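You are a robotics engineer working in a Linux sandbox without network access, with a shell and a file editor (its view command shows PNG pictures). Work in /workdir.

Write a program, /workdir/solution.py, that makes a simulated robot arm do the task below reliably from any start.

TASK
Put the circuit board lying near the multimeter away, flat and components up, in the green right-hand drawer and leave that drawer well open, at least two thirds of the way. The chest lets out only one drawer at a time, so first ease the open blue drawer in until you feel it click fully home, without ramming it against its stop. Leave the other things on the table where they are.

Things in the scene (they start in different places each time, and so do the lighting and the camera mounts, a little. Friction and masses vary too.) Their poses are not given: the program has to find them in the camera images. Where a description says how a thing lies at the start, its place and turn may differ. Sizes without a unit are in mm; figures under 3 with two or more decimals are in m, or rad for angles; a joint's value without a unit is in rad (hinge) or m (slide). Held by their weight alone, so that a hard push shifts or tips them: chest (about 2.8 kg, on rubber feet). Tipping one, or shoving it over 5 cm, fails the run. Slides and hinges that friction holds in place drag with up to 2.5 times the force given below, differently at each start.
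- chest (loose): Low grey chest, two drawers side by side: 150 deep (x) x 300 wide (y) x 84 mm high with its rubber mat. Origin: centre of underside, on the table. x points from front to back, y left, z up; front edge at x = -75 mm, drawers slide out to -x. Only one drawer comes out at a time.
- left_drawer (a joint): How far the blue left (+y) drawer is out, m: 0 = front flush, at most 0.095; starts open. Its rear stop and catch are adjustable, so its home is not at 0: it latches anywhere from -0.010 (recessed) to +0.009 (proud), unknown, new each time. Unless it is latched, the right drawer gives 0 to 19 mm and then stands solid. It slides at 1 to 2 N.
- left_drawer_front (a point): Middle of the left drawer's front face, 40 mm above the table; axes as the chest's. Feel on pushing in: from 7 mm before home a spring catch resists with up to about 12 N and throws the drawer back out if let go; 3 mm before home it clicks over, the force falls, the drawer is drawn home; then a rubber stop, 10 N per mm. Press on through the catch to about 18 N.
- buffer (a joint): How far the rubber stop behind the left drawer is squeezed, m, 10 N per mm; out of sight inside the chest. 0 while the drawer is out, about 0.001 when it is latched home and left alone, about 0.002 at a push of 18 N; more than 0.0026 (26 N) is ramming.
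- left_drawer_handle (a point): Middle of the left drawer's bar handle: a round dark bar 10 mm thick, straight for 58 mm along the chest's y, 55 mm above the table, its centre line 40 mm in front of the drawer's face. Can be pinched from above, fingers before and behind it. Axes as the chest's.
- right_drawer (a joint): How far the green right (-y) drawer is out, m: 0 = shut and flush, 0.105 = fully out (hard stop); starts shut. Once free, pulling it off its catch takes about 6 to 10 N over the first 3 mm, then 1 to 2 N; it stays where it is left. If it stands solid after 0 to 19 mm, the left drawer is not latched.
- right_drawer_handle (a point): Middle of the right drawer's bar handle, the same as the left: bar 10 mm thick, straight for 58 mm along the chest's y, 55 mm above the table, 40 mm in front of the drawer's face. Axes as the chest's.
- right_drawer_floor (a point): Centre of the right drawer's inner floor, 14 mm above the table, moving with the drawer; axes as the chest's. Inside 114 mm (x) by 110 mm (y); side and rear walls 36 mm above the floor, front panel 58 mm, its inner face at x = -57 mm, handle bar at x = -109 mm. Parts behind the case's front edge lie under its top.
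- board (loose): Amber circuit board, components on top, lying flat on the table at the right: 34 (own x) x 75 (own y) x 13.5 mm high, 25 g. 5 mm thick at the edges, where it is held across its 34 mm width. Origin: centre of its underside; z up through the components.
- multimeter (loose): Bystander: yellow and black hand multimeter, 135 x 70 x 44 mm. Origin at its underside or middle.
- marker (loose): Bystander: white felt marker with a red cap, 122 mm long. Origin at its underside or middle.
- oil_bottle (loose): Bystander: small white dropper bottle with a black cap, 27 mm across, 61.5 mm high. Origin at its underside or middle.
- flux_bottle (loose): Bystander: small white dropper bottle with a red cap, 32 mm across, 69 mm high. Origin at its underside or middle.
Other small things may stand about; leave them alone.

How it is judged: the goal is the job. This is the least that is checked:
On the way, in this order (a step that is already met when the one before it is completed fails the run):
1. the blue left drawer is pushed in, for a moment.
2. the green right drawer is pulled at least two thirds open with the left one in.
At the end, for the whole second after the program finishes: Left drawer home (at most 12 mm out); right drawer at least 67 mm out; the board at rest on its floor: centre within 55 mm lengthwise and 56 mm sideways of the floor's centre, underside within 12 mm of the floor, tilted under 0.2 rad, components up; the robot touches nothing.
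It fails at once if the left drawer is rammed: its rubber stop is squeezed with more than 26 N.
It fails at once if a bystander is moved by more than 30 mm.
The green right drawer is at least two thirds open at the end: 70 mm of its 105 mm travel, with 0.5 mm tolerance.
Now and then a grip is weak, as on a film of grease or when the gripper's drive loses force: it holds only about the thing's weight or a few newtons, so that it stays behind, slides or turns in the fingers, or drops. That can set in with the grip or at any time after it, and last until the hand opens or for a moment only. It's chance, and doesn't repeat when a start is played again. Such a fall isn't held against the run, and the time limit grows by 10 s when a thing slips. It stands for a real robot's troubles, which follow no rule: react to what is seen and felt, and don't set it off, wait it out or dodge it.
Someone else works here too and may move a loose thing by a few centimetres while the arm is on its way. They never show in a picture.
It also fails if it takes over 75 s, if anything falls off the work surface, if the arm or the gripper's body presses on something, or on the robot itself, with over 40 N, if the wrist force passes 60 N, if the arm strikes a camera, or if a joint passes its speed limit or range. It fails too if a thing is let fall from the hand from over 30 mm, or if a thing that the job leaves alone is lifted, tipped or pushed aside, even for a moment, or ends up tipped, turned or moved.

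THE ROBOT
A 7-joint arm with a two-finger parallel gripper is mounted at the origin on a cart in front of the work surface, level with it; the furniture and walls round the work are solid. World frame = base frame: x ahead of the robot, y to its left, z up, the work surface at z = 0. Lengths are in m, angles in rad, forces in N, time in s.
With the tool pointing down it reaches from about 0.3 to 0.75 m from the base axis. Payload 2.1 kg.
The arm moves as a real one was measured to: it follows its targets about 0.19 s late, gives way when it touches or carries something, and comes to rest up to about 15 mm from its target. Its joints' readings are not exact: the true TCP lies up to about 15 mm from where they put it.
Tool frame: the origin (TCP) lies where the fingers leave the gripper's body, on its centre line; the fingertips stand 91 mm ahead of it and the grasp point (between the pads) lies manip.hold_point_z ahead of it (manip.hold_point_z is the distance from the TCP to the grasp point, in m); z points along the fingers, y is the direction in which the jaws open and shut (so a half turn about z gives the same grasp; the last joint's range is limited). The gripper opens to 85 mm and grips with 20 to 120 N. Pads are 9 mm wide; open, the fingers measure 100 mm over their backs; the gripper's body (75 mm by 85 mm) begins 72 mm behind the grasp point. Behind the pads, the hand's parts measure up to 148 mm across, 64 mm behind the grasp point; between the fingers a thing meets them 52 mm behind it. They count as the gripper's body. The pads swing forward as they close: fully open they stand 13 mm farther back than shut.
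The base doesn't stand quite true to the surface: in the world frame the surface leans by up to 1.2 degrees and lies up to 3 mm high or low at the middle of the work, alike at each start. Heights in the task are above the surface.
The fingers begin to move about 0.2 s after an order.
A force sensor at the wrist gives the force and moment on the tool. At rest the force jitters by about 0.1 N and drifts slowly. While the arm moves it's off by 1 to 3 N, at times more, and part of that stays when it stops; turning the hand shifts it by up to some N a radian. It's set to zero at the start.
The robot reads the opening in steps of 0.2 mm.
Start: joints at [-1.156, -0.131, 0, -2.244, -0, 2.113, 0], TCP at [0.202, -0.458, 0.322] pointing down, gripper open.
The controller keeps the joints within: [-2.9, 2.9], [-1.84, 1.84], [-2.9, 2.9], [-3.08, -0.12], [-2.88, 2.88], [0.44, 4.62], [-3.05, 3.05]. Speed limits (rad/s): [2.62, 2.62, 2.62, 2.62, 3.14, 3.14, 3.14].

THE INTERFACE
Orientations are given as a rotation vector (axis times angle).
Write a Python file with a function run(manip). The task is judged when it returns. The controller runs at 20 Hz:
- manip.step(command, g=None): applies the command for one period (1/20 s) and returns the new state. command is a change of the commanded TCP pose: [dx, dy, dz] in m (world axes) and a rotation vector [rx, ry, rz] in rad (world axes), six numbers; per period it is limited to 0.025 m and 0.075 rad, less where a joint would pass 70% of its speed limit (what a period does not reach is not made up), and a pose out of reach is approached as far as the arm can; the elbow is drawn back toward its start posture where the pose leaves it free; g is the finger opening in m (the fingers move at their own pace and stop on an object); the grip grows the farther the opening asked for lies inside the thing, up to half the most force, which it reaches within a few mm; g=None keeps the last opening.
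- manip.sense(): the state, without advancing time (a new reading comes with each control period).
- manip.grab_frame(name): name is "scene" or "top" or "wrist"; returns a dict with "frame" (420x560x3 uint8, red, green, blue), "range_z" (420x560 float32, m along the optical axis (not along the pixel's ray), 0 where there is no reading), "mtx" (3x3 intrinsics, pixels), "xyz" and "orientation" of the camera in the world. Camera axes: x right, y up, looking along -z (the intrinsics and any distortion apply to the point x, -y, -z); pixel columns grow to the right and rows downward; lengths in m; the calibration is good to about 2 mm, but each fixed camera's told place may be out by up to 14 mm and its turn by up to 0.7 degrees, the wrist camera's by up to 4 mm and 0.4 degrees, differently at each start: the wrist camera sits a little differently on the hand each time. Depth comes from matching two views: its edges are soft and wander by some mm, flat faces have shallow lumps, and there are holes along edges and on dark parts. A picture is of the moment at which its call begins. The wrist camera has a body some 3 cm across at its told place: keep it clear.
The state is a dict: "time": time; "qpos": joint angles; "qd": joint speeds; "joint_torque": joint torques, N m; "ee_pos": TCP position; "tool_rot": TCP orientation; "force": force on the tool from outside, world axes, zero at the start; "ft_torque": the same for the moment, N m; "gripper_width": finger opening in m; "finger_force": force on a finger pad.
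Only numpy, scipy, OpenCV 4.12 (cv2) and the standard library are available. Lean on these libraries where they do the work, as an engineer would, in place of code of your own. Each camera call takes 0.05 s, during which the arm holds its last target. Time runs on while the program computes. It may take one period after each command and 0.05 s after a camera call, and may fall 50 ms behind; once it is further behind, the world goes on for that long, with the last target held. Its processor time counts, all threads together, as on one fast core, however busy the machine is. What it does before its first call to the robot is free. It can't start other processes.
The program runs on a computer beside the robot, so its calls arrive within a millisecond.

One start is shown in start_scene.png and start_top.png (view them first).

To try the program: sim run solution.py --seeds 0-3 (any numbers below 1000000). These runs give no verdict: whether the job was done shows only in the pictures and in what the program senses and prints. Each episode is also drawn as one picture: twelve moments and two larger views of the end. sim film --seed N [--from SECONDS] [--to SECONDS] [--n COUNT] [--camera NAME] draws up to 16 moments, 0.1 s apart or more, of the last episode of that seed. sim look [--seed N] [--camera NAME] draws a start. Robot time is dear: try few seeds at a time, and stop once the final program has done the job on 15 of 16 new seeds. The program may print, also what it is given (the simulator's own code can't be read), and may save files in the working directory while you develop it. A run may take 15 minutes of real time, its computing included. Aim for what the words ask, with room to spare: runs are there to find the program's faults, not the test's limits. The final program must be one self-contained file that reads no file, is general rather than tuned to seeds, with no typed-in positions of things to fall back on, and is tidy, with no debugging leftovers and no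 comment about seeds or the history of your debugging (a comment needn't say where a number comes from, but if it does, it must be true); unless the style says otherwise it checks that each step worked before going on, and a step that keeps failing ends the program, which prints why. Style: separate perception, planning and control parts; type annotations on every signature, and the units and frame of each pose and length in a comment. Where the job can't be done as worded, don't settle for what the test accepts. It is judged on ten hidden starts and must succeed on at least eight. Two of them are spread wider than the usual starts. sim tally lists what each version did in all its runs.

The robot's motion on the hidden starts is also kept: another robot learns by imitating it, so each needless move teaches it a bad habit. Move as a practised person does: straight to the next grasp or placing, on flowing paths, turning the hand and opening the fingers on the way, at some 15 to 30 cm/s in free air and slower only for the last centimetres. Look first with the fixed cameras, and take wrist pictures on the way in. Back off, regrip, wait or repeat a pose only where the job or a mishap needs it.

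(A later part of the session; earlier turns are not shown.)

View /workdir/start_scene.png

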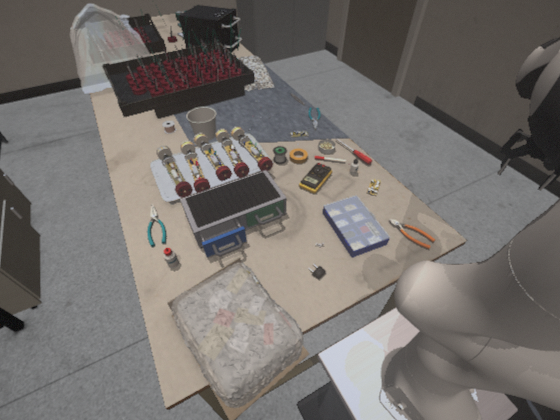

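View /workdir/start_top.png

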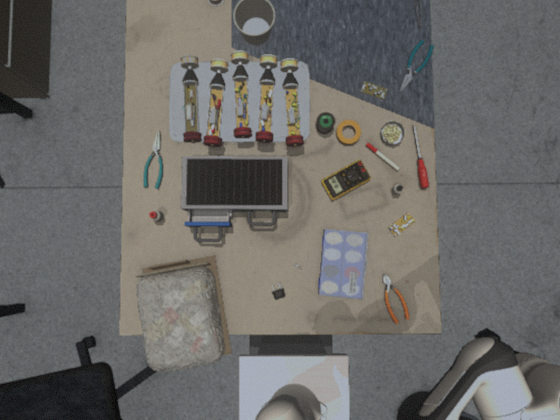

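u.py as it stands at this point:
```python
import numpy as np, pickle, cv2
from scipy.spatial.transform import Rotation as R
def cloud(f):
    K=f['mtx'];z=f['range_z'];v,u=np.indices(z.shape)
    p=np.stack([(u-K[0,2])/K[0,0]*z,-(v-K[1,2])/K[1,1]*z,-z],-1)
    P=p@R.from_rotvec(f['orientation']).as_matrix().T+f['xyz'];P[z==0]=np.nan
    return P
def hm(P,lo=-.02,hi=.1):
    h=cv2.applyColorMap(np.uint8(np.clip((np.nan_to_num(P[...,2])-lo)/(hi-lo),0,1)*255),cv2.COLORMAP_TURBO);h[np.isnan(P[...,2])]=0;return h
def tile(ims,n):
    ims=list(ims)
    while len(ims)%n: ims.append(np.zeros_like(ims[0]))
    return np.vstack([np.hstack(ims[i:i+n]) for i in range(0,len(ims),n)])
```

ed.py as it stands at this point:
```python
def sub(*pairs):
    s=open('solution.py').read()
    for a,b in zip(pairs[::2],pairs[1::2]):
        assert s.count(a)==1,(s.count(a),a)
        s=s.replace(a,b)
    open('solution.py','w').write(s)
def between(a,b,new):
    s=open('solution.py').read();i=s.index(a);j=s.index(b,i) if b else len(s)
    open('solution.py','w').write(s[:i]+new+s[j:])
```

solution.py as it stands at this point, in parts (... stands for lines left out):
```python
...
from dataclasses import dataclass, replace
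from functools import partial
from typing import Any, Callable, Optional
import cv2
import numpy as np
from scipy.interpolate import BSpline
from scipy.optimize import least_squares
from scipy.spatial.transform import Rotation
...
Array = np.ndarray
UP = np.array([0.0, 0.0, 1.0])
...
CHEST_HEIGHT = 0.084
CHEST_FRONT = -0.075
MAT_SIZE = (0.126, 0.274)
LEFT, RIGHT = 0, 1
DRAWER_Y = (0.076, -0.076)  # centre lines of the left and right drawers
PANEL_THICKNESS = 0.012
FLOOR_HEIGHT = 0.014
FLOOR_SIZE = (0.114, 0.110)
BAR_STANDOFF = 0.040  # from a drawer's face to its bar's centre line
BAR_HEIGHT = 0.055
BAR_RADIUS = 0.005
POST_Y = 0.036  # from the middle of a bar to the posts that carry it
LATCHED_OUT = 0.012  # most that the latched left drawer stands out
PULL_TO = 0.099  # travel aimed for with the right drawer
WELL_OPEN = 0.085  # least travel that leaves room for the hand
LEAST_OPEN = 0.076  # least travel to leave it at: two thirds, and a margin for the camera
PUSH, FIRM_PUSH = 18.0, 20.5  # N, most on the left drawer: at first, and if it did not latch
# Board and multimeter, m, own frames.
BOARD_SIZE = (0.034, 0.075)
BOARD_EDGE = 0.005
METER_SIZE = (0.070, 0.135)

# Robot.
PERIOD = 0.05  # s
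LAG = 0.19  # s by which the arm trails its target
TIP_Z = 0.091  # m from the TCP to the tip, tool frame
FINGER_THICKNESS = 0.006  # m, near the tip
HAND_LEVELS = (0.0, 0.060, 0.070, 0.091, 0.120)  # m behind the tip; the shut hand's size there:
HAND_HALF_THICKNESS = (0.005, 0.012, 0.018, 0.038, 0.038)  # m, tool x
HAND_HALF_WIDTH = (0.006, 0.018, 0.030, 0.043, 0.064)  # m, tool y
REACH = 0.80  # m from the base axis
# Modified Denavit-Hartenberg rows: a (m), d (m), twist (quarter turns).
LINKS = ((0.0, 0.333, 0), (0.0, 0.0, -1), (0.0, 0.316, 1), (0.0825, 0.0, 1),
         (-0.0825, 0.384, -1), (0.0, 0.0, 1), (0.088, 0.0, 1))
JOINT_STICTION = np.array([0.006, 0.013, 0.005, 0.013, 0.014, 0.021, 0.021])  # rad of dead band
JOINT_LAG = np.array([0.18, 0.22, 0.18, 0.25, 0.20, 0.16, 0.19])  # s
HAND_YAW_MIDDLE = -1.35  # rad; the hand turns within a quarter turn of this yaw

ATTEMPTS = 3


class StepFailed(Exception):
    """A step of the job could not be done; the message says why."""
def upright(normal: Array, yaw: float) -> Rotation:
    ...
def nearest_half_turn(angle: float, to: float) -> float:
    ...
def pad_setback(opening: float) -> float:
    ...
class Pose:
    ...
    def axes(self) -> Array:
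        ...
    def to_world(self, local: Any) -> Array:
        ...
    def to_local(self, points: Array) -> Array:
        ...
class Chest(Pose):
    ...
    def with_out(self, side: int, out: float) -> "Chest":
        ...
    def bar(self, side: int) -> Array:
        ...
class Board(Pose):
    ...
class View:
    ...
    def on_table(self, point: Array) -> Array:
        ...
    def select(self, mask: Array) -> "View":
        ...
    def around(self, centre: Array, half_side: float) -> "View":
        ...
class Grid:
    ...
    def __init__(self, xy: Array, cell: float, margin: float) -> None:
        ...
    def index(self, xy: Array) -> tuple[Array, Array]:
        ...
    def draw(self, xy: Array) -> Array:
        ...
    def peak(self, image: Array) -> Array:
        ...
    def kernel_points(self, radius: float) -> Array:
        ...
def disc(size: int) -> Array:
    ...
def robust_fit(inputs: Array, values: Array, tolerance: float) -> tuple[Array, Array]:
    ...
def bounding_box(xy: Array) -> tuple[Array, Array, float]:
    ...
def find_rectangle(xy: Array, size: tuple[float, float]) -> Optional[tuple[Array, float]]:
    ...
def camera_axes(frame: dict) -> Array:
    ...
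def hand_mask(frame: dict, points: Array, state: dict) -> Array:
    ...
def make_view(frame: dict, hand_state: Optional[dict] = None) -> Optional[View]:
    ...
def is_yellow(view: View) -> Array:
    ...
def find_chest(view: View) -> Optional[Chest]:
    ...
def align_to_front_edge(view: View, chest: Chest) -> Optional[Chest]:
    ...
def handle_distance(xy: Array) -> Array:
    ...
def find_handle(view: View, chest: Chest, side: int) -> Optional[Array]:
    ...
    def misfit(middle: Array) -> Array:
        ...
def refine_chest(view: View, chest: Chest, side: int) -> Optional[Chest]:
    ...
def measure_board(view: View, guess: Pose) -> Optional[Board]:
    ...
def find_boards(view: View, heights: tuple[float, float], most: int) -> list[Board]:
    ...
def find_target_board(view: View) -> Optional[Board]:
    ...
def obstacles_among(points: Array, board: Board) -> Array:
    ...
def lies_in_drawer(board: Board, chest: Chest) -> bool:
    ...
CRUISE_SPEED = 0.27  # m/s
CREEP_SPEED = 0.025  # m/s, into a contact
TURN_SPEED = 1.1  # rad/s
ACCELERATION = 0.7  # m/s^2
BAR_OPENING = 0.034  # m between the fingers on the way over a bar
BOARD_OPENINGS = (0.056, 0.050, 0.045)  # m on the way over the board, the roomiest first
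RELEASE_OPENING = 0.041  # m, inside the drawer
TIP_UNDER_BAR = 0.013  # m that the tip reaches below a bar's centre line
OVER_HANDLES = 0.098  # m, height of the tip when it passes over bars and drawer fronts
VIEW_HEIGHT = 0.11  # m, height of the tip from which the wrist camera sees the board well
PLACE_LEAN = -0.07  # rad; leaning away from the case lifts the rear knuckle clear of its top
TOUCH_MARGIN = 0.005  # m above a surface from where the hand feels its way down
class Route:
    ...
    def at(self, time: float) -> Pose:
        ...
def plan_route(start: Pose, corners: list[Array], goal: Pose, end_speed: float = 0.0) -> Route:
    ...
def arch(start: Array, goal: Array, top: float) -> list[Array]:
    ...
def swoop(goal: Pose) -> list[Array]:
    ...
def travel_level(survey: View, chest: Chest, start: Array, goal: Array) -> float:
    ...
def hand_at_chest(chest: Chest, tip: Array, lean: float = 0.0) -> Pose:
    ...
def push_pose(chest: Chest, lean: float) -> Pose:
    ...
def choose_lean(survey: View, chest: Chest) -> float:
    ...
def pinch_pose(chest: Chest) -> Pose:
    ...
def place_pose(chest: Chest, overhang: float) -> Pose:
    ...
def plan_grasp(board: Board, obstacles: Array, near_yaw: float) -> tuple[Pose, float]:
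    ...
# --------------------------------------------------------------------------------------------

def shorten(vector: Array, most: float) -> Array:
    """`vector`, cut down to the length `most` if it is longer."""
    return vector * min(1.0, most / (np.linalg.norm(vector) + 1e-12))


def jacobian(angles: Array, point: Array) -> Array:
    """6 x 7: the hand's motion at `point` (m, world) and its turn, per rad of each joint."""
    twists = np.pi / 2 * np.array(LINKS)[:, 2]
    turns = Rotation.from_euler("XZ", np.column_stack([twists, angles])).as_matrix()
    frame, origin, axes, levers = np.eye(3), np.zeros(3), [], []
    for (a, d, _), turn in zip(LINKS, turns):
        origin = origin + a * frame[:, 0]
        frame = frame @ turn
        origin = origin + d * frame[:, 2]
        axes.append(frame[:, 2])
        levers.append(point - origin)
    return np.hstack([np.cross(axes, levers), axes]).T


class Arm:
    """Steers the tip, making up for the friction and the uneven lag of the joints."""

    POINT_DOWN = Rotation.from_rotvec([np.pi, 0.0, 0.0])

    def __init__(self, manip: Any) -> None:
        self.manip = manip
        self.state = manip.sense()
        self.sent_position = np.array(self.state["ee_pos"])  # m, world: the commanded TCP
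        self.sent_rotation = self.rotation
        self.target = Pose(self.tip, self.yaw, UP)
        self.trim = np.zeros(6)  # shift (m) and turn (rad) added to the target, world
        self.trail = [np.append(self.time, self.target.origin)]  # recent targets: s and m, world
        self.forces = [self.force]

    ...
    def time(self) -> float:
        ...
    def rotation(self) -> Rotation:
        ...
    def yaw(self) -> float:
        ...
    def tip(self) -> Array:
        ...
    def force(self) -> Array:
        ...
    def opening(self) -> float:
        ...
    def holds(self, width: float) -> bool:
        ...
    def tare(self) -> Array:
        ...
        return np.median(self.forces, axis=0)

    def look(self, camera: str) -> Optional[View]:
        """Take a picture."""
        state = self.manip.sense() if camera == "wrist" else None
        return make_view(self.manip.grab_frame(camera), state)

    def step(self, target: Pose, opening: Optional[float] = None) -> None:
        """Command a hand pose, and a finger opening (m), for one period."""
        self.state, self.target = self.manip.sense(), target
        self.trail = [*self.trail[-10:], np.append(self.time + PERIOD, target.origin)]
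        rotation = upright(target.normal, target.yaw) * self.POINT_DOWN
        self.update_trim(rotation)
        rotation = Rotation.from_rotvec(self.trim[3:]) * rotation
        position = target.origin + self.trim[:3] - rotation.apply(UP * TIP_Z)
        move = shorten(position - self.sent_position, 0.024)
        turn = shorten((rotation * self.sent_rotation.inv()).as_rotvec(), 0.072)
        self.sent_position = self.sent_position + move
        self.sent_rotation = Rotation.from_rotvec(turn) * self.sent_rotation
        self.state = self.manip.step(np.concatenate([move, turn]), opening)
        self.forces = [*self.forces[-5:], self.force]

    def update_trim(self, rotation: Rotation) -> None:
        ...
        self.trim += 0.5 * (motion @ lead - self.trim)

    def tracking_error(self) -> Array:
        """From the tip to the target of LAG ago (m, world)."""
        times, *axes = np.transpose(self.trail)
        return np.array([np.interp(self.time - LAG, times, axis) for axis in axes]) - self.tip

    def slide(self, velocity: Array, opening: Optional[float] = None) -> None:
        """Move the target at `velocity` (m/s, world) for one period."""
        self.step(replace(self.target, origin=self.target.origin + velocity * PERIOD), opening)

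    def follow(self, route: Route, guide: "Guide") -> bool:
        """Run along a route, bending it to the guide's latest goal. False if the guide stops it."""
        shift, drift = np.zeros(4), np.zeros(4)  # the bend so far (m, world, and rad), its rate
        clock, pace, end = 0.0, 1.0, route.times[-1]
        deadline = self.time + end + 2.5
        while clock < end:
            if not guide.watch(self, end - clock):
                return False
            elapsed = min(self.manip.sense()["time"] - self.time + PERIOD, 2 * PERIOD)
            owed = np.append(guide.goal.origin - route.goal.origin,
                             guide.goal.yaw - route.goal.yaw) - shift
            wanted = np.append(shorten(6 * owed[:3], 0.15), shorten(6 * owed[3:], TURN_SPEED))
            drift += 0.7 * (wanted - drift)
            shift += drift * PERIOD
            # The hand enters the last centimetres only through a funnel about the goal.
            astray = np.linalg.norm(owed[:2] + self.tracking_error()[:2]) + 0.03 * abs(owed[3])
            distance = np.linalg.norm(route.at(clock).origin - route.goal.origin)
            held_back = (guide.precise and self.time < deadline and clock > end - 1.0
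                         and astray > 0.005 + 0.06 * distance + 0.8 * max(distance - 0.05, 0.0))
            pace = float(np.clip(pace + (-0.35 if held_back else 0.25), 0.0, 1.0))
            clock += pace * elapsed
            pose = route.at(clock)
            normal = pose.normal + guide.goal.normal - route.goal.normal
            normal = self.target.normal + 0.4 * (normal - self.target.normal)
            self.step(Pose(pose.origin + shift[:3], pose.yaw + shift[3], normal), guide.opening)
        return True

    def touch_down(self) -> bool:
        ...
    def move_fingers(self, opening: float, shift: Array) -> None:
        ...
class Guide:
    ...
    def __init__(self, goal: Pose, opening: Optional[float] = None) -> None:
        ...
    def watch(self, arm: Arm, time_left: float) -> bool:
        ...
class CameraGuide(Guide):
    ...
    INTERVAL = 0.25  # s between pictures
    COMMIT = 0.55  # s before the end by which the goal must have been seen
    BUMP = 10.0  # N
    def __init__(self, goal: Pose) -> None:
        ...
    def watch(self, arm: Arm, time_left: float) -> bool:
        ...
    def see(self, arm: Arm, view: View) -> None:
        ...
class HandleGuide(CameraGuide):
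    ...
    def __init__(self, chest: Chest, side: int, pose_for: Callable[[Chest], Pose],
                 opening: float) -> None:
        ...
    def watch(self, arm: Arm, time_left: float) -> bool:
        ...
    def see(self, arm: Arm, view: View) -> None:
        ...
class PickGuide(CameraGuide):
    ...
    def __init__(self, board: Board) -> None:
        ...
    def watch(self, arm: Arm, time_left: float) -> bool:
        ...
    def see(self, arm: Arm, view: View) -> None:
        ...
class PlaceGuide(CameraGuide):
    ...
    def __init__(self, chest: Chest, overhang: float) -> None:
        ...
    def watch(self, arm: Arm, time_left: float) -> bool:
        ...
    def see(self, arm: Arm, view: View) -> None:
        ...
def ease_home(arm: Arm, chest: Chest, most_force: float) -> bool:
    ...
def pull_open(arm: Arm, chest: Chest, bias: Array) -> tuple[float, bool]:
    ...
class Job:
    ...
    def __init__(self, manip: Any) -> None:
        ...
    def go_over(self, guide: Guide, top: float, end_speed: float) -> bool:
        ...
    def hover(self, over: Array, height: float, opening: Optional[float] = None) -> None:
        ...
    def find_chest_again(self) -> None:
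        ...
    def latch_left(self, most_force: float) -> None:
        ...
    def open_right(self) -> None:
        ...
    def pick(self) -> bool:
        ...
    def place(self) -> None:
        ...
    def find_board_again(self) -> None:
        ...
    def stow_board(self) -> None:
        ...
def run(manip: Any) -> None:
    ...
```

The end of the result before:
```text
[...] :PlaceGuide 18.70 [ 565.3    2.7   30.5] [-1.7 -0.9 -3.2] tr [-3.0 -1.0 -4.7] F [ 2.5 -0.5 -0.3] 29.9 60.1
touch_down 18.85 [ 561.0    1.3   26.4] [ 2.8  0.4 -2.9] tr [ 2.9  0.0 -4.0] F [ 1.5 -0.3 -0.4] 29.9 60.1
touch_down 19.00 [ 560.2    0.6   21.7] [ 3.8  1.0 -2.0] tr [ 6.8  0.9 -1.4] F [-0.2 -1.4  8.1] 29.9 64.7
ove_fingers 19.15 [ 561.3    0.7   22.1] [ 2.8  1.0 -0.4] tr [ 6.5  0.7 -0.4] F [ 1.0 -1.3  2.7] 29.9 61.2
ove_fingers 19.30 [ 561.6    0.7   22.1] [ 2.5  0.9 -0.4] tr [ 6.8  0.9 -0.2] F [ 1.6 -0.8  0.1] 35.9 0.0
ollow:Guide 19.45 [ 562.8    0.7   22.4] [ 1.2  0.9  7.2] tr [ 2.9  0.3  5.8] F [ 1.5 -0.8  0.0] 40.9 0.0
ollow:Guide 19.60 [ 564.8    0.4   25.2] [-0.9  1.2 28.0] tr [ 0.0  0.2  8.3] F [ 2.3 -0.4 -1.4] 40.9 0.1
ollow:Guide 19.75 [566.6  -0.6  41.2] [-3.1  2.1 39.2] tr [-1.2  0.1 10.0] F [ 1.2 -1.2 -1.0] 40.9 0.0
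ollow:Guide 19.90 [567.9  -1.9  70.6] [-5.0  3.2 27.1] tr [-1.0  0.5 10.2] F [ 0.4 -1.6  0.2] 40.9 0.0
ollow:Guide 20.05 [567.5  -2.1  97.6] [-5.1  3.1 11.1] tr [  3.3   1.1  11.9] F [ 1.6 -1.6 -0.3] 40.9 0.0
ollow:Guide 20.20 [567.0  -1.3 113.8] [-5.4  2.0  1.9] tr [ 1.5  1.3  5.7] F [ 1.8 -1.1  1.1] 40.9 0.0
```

```bash
cd /workdir; cp d/r0.pkl d/fit0.pkl; cat > fit.py <<'E'
from u import *
from scipy.optimize import least_squares
exec(open('idn.py').read().split('A=[]')[0])
segs=[]
def add(log,s0,cmds,free):
    off=fk(s0['qpos'])[1].T@R.from_rotvec(s0['tool_rot']).as_matrix()
    T=np.array([s['time'] for s in log]);Q=np.array([s['qpos'] for s in log]);QD=np.array([s['qd'] for s in log]);C=[]
    for i,(p,r) in enumerate(cmds):
        q=np.array([np.interp(T[i]+.17,T,c) for c in Q.T])
        for _ in range(3):
            e,Rm,J=fk(q);q=q+np.linalg.pinv(J)@np.r_[p-e,(r*R.from_matrix(Rm@off).inv()).as_rotvec()]
        C.append(q)
    C=np.array(C)
    for a,b in free:
        for t0 in np.arange(a,b-1.49,.5):
            i=np.searchsorted(T,t0-1e-6);t=T[i]+.05*np.arange(-3,31);k=np.clip(np.searchsorted(T,t+1e-6)-1,0,None)
            segs.append((Q[i],QD[i],C[k],np.array([np.interp(t[4:],T,c) for c in Q.T]).T))
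log,pics=pickle.load(open('d/fit0.pkl','rb'));s0=pics[0][1];p=s0['ee_pos'].copy();r=R.from_rotvec(s0['tool_rot']);cm=[]
for s in log: p=p+s['c'][:3];r=R.from_rotvec(s['c'][3:])*r;cm.append((p,r))
add(log,s0,cm,[(1.3,4.8),(7.5,9.6),(11.4,14.9),(15.6,18.9)])
log,pics=pickle.load(open('d/ex1.pkl','rb'));add(log,s0,[(s['cp'],R.from_rotvec(s['cr'])) for s in log],[(1.5,10)])
Q0,V0,C,Y=map(np.array,zip(*segs))
def unpack(x):
    M=np.diag(np.abs(x[:7]));M[1,3],M[3,1],M[5,1],M[5,3],M[0,2],M[2,0]=x[22:28]
    return M,x[7:14],np.abs(x[14:21]),x[21],x[28:35]
def adv(q,v,u,P,h=.01):
    M,c,b,d,o=P
    g=c+b/np.sqrt(v*v+.004**2);A=M+h*g[...,None]*np.eye(7);rhs=v@M.T+h*(u-q-o)
    for _ in range(3):
        w=np.linalg.solve(A,rhs[...,None])[...,0];A=M+h*(c+b/np.sqrt(w*w+.004**2))[...,None]*np.eye(7)
    return q+h*w,w
def sim(x):
    P=unpack(x);q=Q0.copy();v=V0.copy();out=[];f=C[:,0].copy();al=1-np.exp(-.01/P[3])
    for k in range(34):
        for _ in range(5):
            f=f+al*(C[:,k]-f)
            if k>3:q,v=adv(q,v,f,P)
        if k>3: out.append(q)
    return np.stack(out,1)
if __name__=='__main__':
    x=np.r_[[.01]*7,[.17]*7,.007,.015,.006,.016,.017,.025,.025,.04,[0]*6,[0]*7]
    r=least_squares(lambda x:(sim(x)-Y).ravel(),x,x_scale=np.r_[[.01]*7,[.1]*7,[.01]*7,.03,[.01]*13],max_nfev=25,diff_step=None)
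    print(*unpack(r.x),sep='\n');print((sim(r.x)-Y).std((0,1)));np.save('d/plant.npy',r.x)
E
time OPENBLAS_NUM_THREADS=1 python3 fit.py
```

```text
[[ 0.0065  0.      0.0105  0.      0.      0.      0.    ]
 [ 0.      0.024   0.      0.0004  0.      0.      0.    ]
 [ 0.0062  0.      0.0084  0.      0.      0.      0.    ]
 [ 0.     -0.0016  0.      0.0144  0.      0.      0.    ]
 [ 0.      0.      0.      0.      0.0083  0.      0.    ]
 [ 0.      0.0028  0.     -0.0022  0.      0.0169  0.    ]
 [ 0.      0.      0.      0.      0.      0.      0.0099]]
[0.1397 0.2063 0.1353 0.239  0.166  0.1634 0.1631]
[0.0074 0.0164 0.0045 0.0121 0.02   0.0176 0.0218]
0.05672426446397524
[-0.0043 -0.0054  0.0039  0.0032  0.0034 -0.0033 -0.0036]
[0.0038 0.0075 0.0047 0.0055 0.0041 0.0053 0.005 ]

real	0m16.716s
user	0m16.418s
sys	0m0.204s
```

```bash
cd /workdir; python3 - <<'E'
from ed import *
between('JOINT_STICTION =','HAND_YAW_MIDDLE =','''# How far a joint's command has to lead its motion, fitted to logged moves:
JOINT_STICTION = np.array([0.007, 0.016, 0.005, 0.012, 0.019, 0.018, 0.021])  # rad
JOINT_LAG = np.array([0.17, 0.24, 0.17, 0.27, 0.20, 0.195, 0.195])  # rad per rad/s
JOINT_INERTIA = np.array([0.016, 0.023, 0.015, 0.019, 0.012, 0.018, 0.013])  # rad per rad/s^2
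''')
sub('LAG = 0.19  # s by which the arm trails its target','LAG = 0.22  # s by which the hand is made to trail its target',
'''    """Steers the tip, making up for the friction and the uneven lag of the joints."""''',
'''    """Steers the tip along a smoothed copy of its target, making up for each joint's drag."""''',
'''        self.trim = np.zeros(6)  # shift (m) and turn (rad) added to the target, world
        self.trail = [np.append(self.time, self.target.origin)]  # recent targets: s and m, world
''','''        self.behind = np.zeros((2, 6))  # from two smoothing stages to the target: m, rad, world
        self.velocity = np.zeros(6)  # of the smoothed target: m/s, rad/s, world
        self.error = np.zeros(6)  # from the hand to the smoothed target: m, rad, world
        self.friction_lead = np.zeros(7)  # rad
''','def jacobian(','''def tool_axes(hand: Pose) -> Rotation:
    """The tool's axes in the world for a pose of the hand."""
    return upright(hand.normal, hand.yaw) * Rotation.from_rotvec([np.pi, 0.0, 0.0])


def jacobian(''','''    POINT_DOWN = Rotation.from_rotvec([np.pi, 0.0, 0.0])

''','')
between('    def step(self','    def slide(','''    def periods_due(self) -> int:
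        """Periods of motion that the next step stands for: two after a picture, else one."""
        return 2 if self.manip.sense()["time"] > self.time + PERIOD / 2 else 1

    def step(self, target: Pose, opening: Optional[float] = None) -> None:
        """Move the target to a hand pose, order a finger opening (m) and run one period."""
        periods, before, after = self.periods_due(), tool_axes(self.target), tool_axes(target)
        self.error = np.append(self.target.origin - self.tip,
                               (before * self.rotation.inv()).as_rotvec()) - self.behind[1]
        change = np.append(target.origin - self.target.origin, (after * before.inv()).as_rotvec())
        self.target = target
        for _ in range(periods):
            acceleration = self.smooth(change / periods)
        lead = self.joint_lead(acceleration) - self.behind[1]
        rotation = Rotation.from_rotvec(lead[3:]) * after
        position = target.origin + lead[:3] - rotation.apply(UP * TIP_Z)
        move = shorten(position - self.sent_position, 0.0248)
        turn = shorten((rotation * self.sent_rotation.inv()).as_rotvec(), 0.074)
        self.sent_position = self.sent_position + move
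        self.sent_rotation = Rotation.from_rotvec(turn) * self.sent_rotation
        self.state = self.manip.step(np.concatenate([move, turn]), opening)
        self.forces = [*self.forces[-5:], self.force]

    def smooth(self, change: Array) -> Array:
        """Take in one period's change of the target (m, rad); returns the smoothed acceleration."""
        share = PERIOD / (PERIOD + LAG / 2)
        self.behind += change
        self.behind[0] *= 1 - share
        velocity = share * (self.behind[1] - self.behind[0]) / PERIOD
        self.behind[1] -= velocity * PERIOD
        acceleration, self.velocity = (velocity - self.velocity) / PERIOD, velocity
        return acceleration

    def joint_lead(self, acceleration: Array) -> Array:
        """How far the command has to run ahead of the smoothed target (m, rad, world)."""
        motion = jacobian(self.state["qpos"], self.tip)
        error, speed, gain = (np.linalg.pinv(motion)
                              @ np.column_stack([self.error, self.velocity, acceleration])).T
        direction = np.tanh((speed + P_[0] * gain + P_[1] * error) / P_[2])
        self.friction_lead += 0.6 * (JOINT_STICTION * direction - self.friction_lead)
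        return motion @ (JOINT_LAG * speed + JOINT_INERTIA * gain + self.friction_lead + P_[3] * error)

''')
sub('self.tracking_error()[:2]','self.error[:2]','min(self.manip.sense()["time"] - self.time + PERIOD, 2 * PERIOD)','self.periods_due() * PERIOD')
E
cat > off.py <<'E'
from fit import *
import solution as S
from dataclasses import replace
class M:
    def __init__(s,k):
        x=np.load('d/plant.npy');x[14:21]*=k;s.P=unpack(x);s.qc=s0['qpos'].copy();s.q=s.qc.copy();s.f=s.q.copy();s.v=np.zeros(7);s.t=0;s.off=fk(s.q)[1].T@R.from_rotvec(s0['tool_rot']).as_matrix();s.L=[];s.up()
    def up(s):
        e,Rm,_=fk(s.q);s.st=dict(time=s.t,qpos=s.q,qd=s.v,ee_pos=e,tool_rot=R.from_matrix(Rm@s.off).as_rotvec(),force=np.zeros(3),gripper_width=.03)
    def sense(s): return s.st
    def run(s):
        for _ in range(5): s.f=s.f+(1-np.exp(-.01/s.P[3]))*(s.qc-s.f);s.q,s.v=adv(s.q,s.v,s.f,s.P)
        s.t+=.05;s.up()
    def step(s,c,g=None):
        e,Rm,_=fk(s.qc);p=e+c[:3];r=R.from_rotvec(c[3:])*R.from_matrix(Rm)
        for _ in range(3): e,Rm,J=fk(s.qc);s.qc=s.qc+np.linalg.pinv(J)@np.r_[p-e,(r*R.from_matrix(Rm).inv()).as_rotvec()]
        s.run();s.L.append(np.r_[s.a.error,c[:3]]);return s.st
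class G(S.Guide):
    n=0
    def watch(s,a,tl):
        if .35<tl<1.2 and a.time>=s.n: s.n=a.time+.225;a.manip.run()
        return True
def trial(P,k):
    S.P_=P;m=M(k);a=m.a=S.Arm(m);out=[]
    for i,(p,y) in enumerate([([.48,.15,.045],-1.57),([.55,.15,.045],-1.57),([.565,0,.045],-1.57),([.465,0,.045],-1.57),([.5,-.32,.005],-2.2),([.56,0,.02],-1.57)]):
        g=S.Pose(np.array(p),y,S.UP);c=S.swoop(g) if i==0 else [] if i in(1,3) else S.arch(a.target.origin,g.origin,.1)
        a.follow(S.plan_route(a.target,c,g),G(g))
        for _ in range(8): a.slide(np.zeros(3))
        L=np.array(m.L[-18:]);out.append([np.linalg.norm(L[:,:2],axis=1).max(),np.abs(L[:,2]).max(),np.linalg.norm(L[-1,:3])])
    return np.r_[np.mean(out,0),np.linalg.norm(np.diff(np.array(m.L)[:,6:],axis=0),axis=1).mean()]*1e3
np.set_printoptions(precision=1)
for P in [(.08,0,.02,0),(.08,4,.03,0),(.08,4,.03,.4),(.08,4,.03,.8),(.08,8,.03,.4),(.15,4,.03,.4),(.15,8,.03,.8),(.08,4,.015,.4),(.15,4,.015,.8),(.15,6,.03,1.2)]: print(P,*[trial(P,k) for k in(.75,1,1.3)])
E
OPENBLAS_NUM_THREADS=1 python3 off.py
```

```text
(0.08, 0, 0.02, 0) [6.3 7.5 6.7 2.3] [6.  6.8 6.4 2.4] [6.8 5.9 6.4 2.4]
(0.08, 4, 0.03, 0) [5.8 7.2 4.  2.4] [5.7 6.4 4.  2.4] [6.3 5.5 4.3 2.3]
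(0.08, 4, 0.03, 0.4) [5.1 6.1 2.7 2.4] [4.9 5.6 2.9 2.4] [5.3 4.9 3.2 2.3]
(0.08, 4, 0.03, 0.8) [4.7 5.4 2.1 2.4] [4.5 5.  2.4 2.4] [4.8 4.6 2.7 2.4]
(0.08, 8, 0.03, 0.4) [5.1 6.1 1.3 2.6] [4.9 5.6 1.7 2.6] [5.4 4.9 2.2 2.5]
(0.15, 4, 0.03, 0.4) [5.3 6.8 2.  2.5] [5.5 6.3 2.2 2.5] [6.2 5.6 2.6 2.5]
(0.15, 8, 0.03, 0.8) [5.1 5.9 1.7 2.8] [5.1 5.6 1.9 2.8] [5.7 5.1 2.4 2.7]
(0.08, 4, 0.015, 0.4) [5.1 5.9 2.2 2.7] [4.9 5.4 2.4 2.6] [5.2 4.7 2.9 2.5]
(0.15, 4, 0.015, 0.8) [5.1 6.1 1.3 2.8] [5.2 5.8 1.5 2.8] [5.8 5.4 2.  2.7]
(0.15, 6, 0.03, 1.2) [4.6 5.5 1.5 2.8] [4.8 5.3 1.8 2.7] [5.4 5.  2.3 2.7]
```

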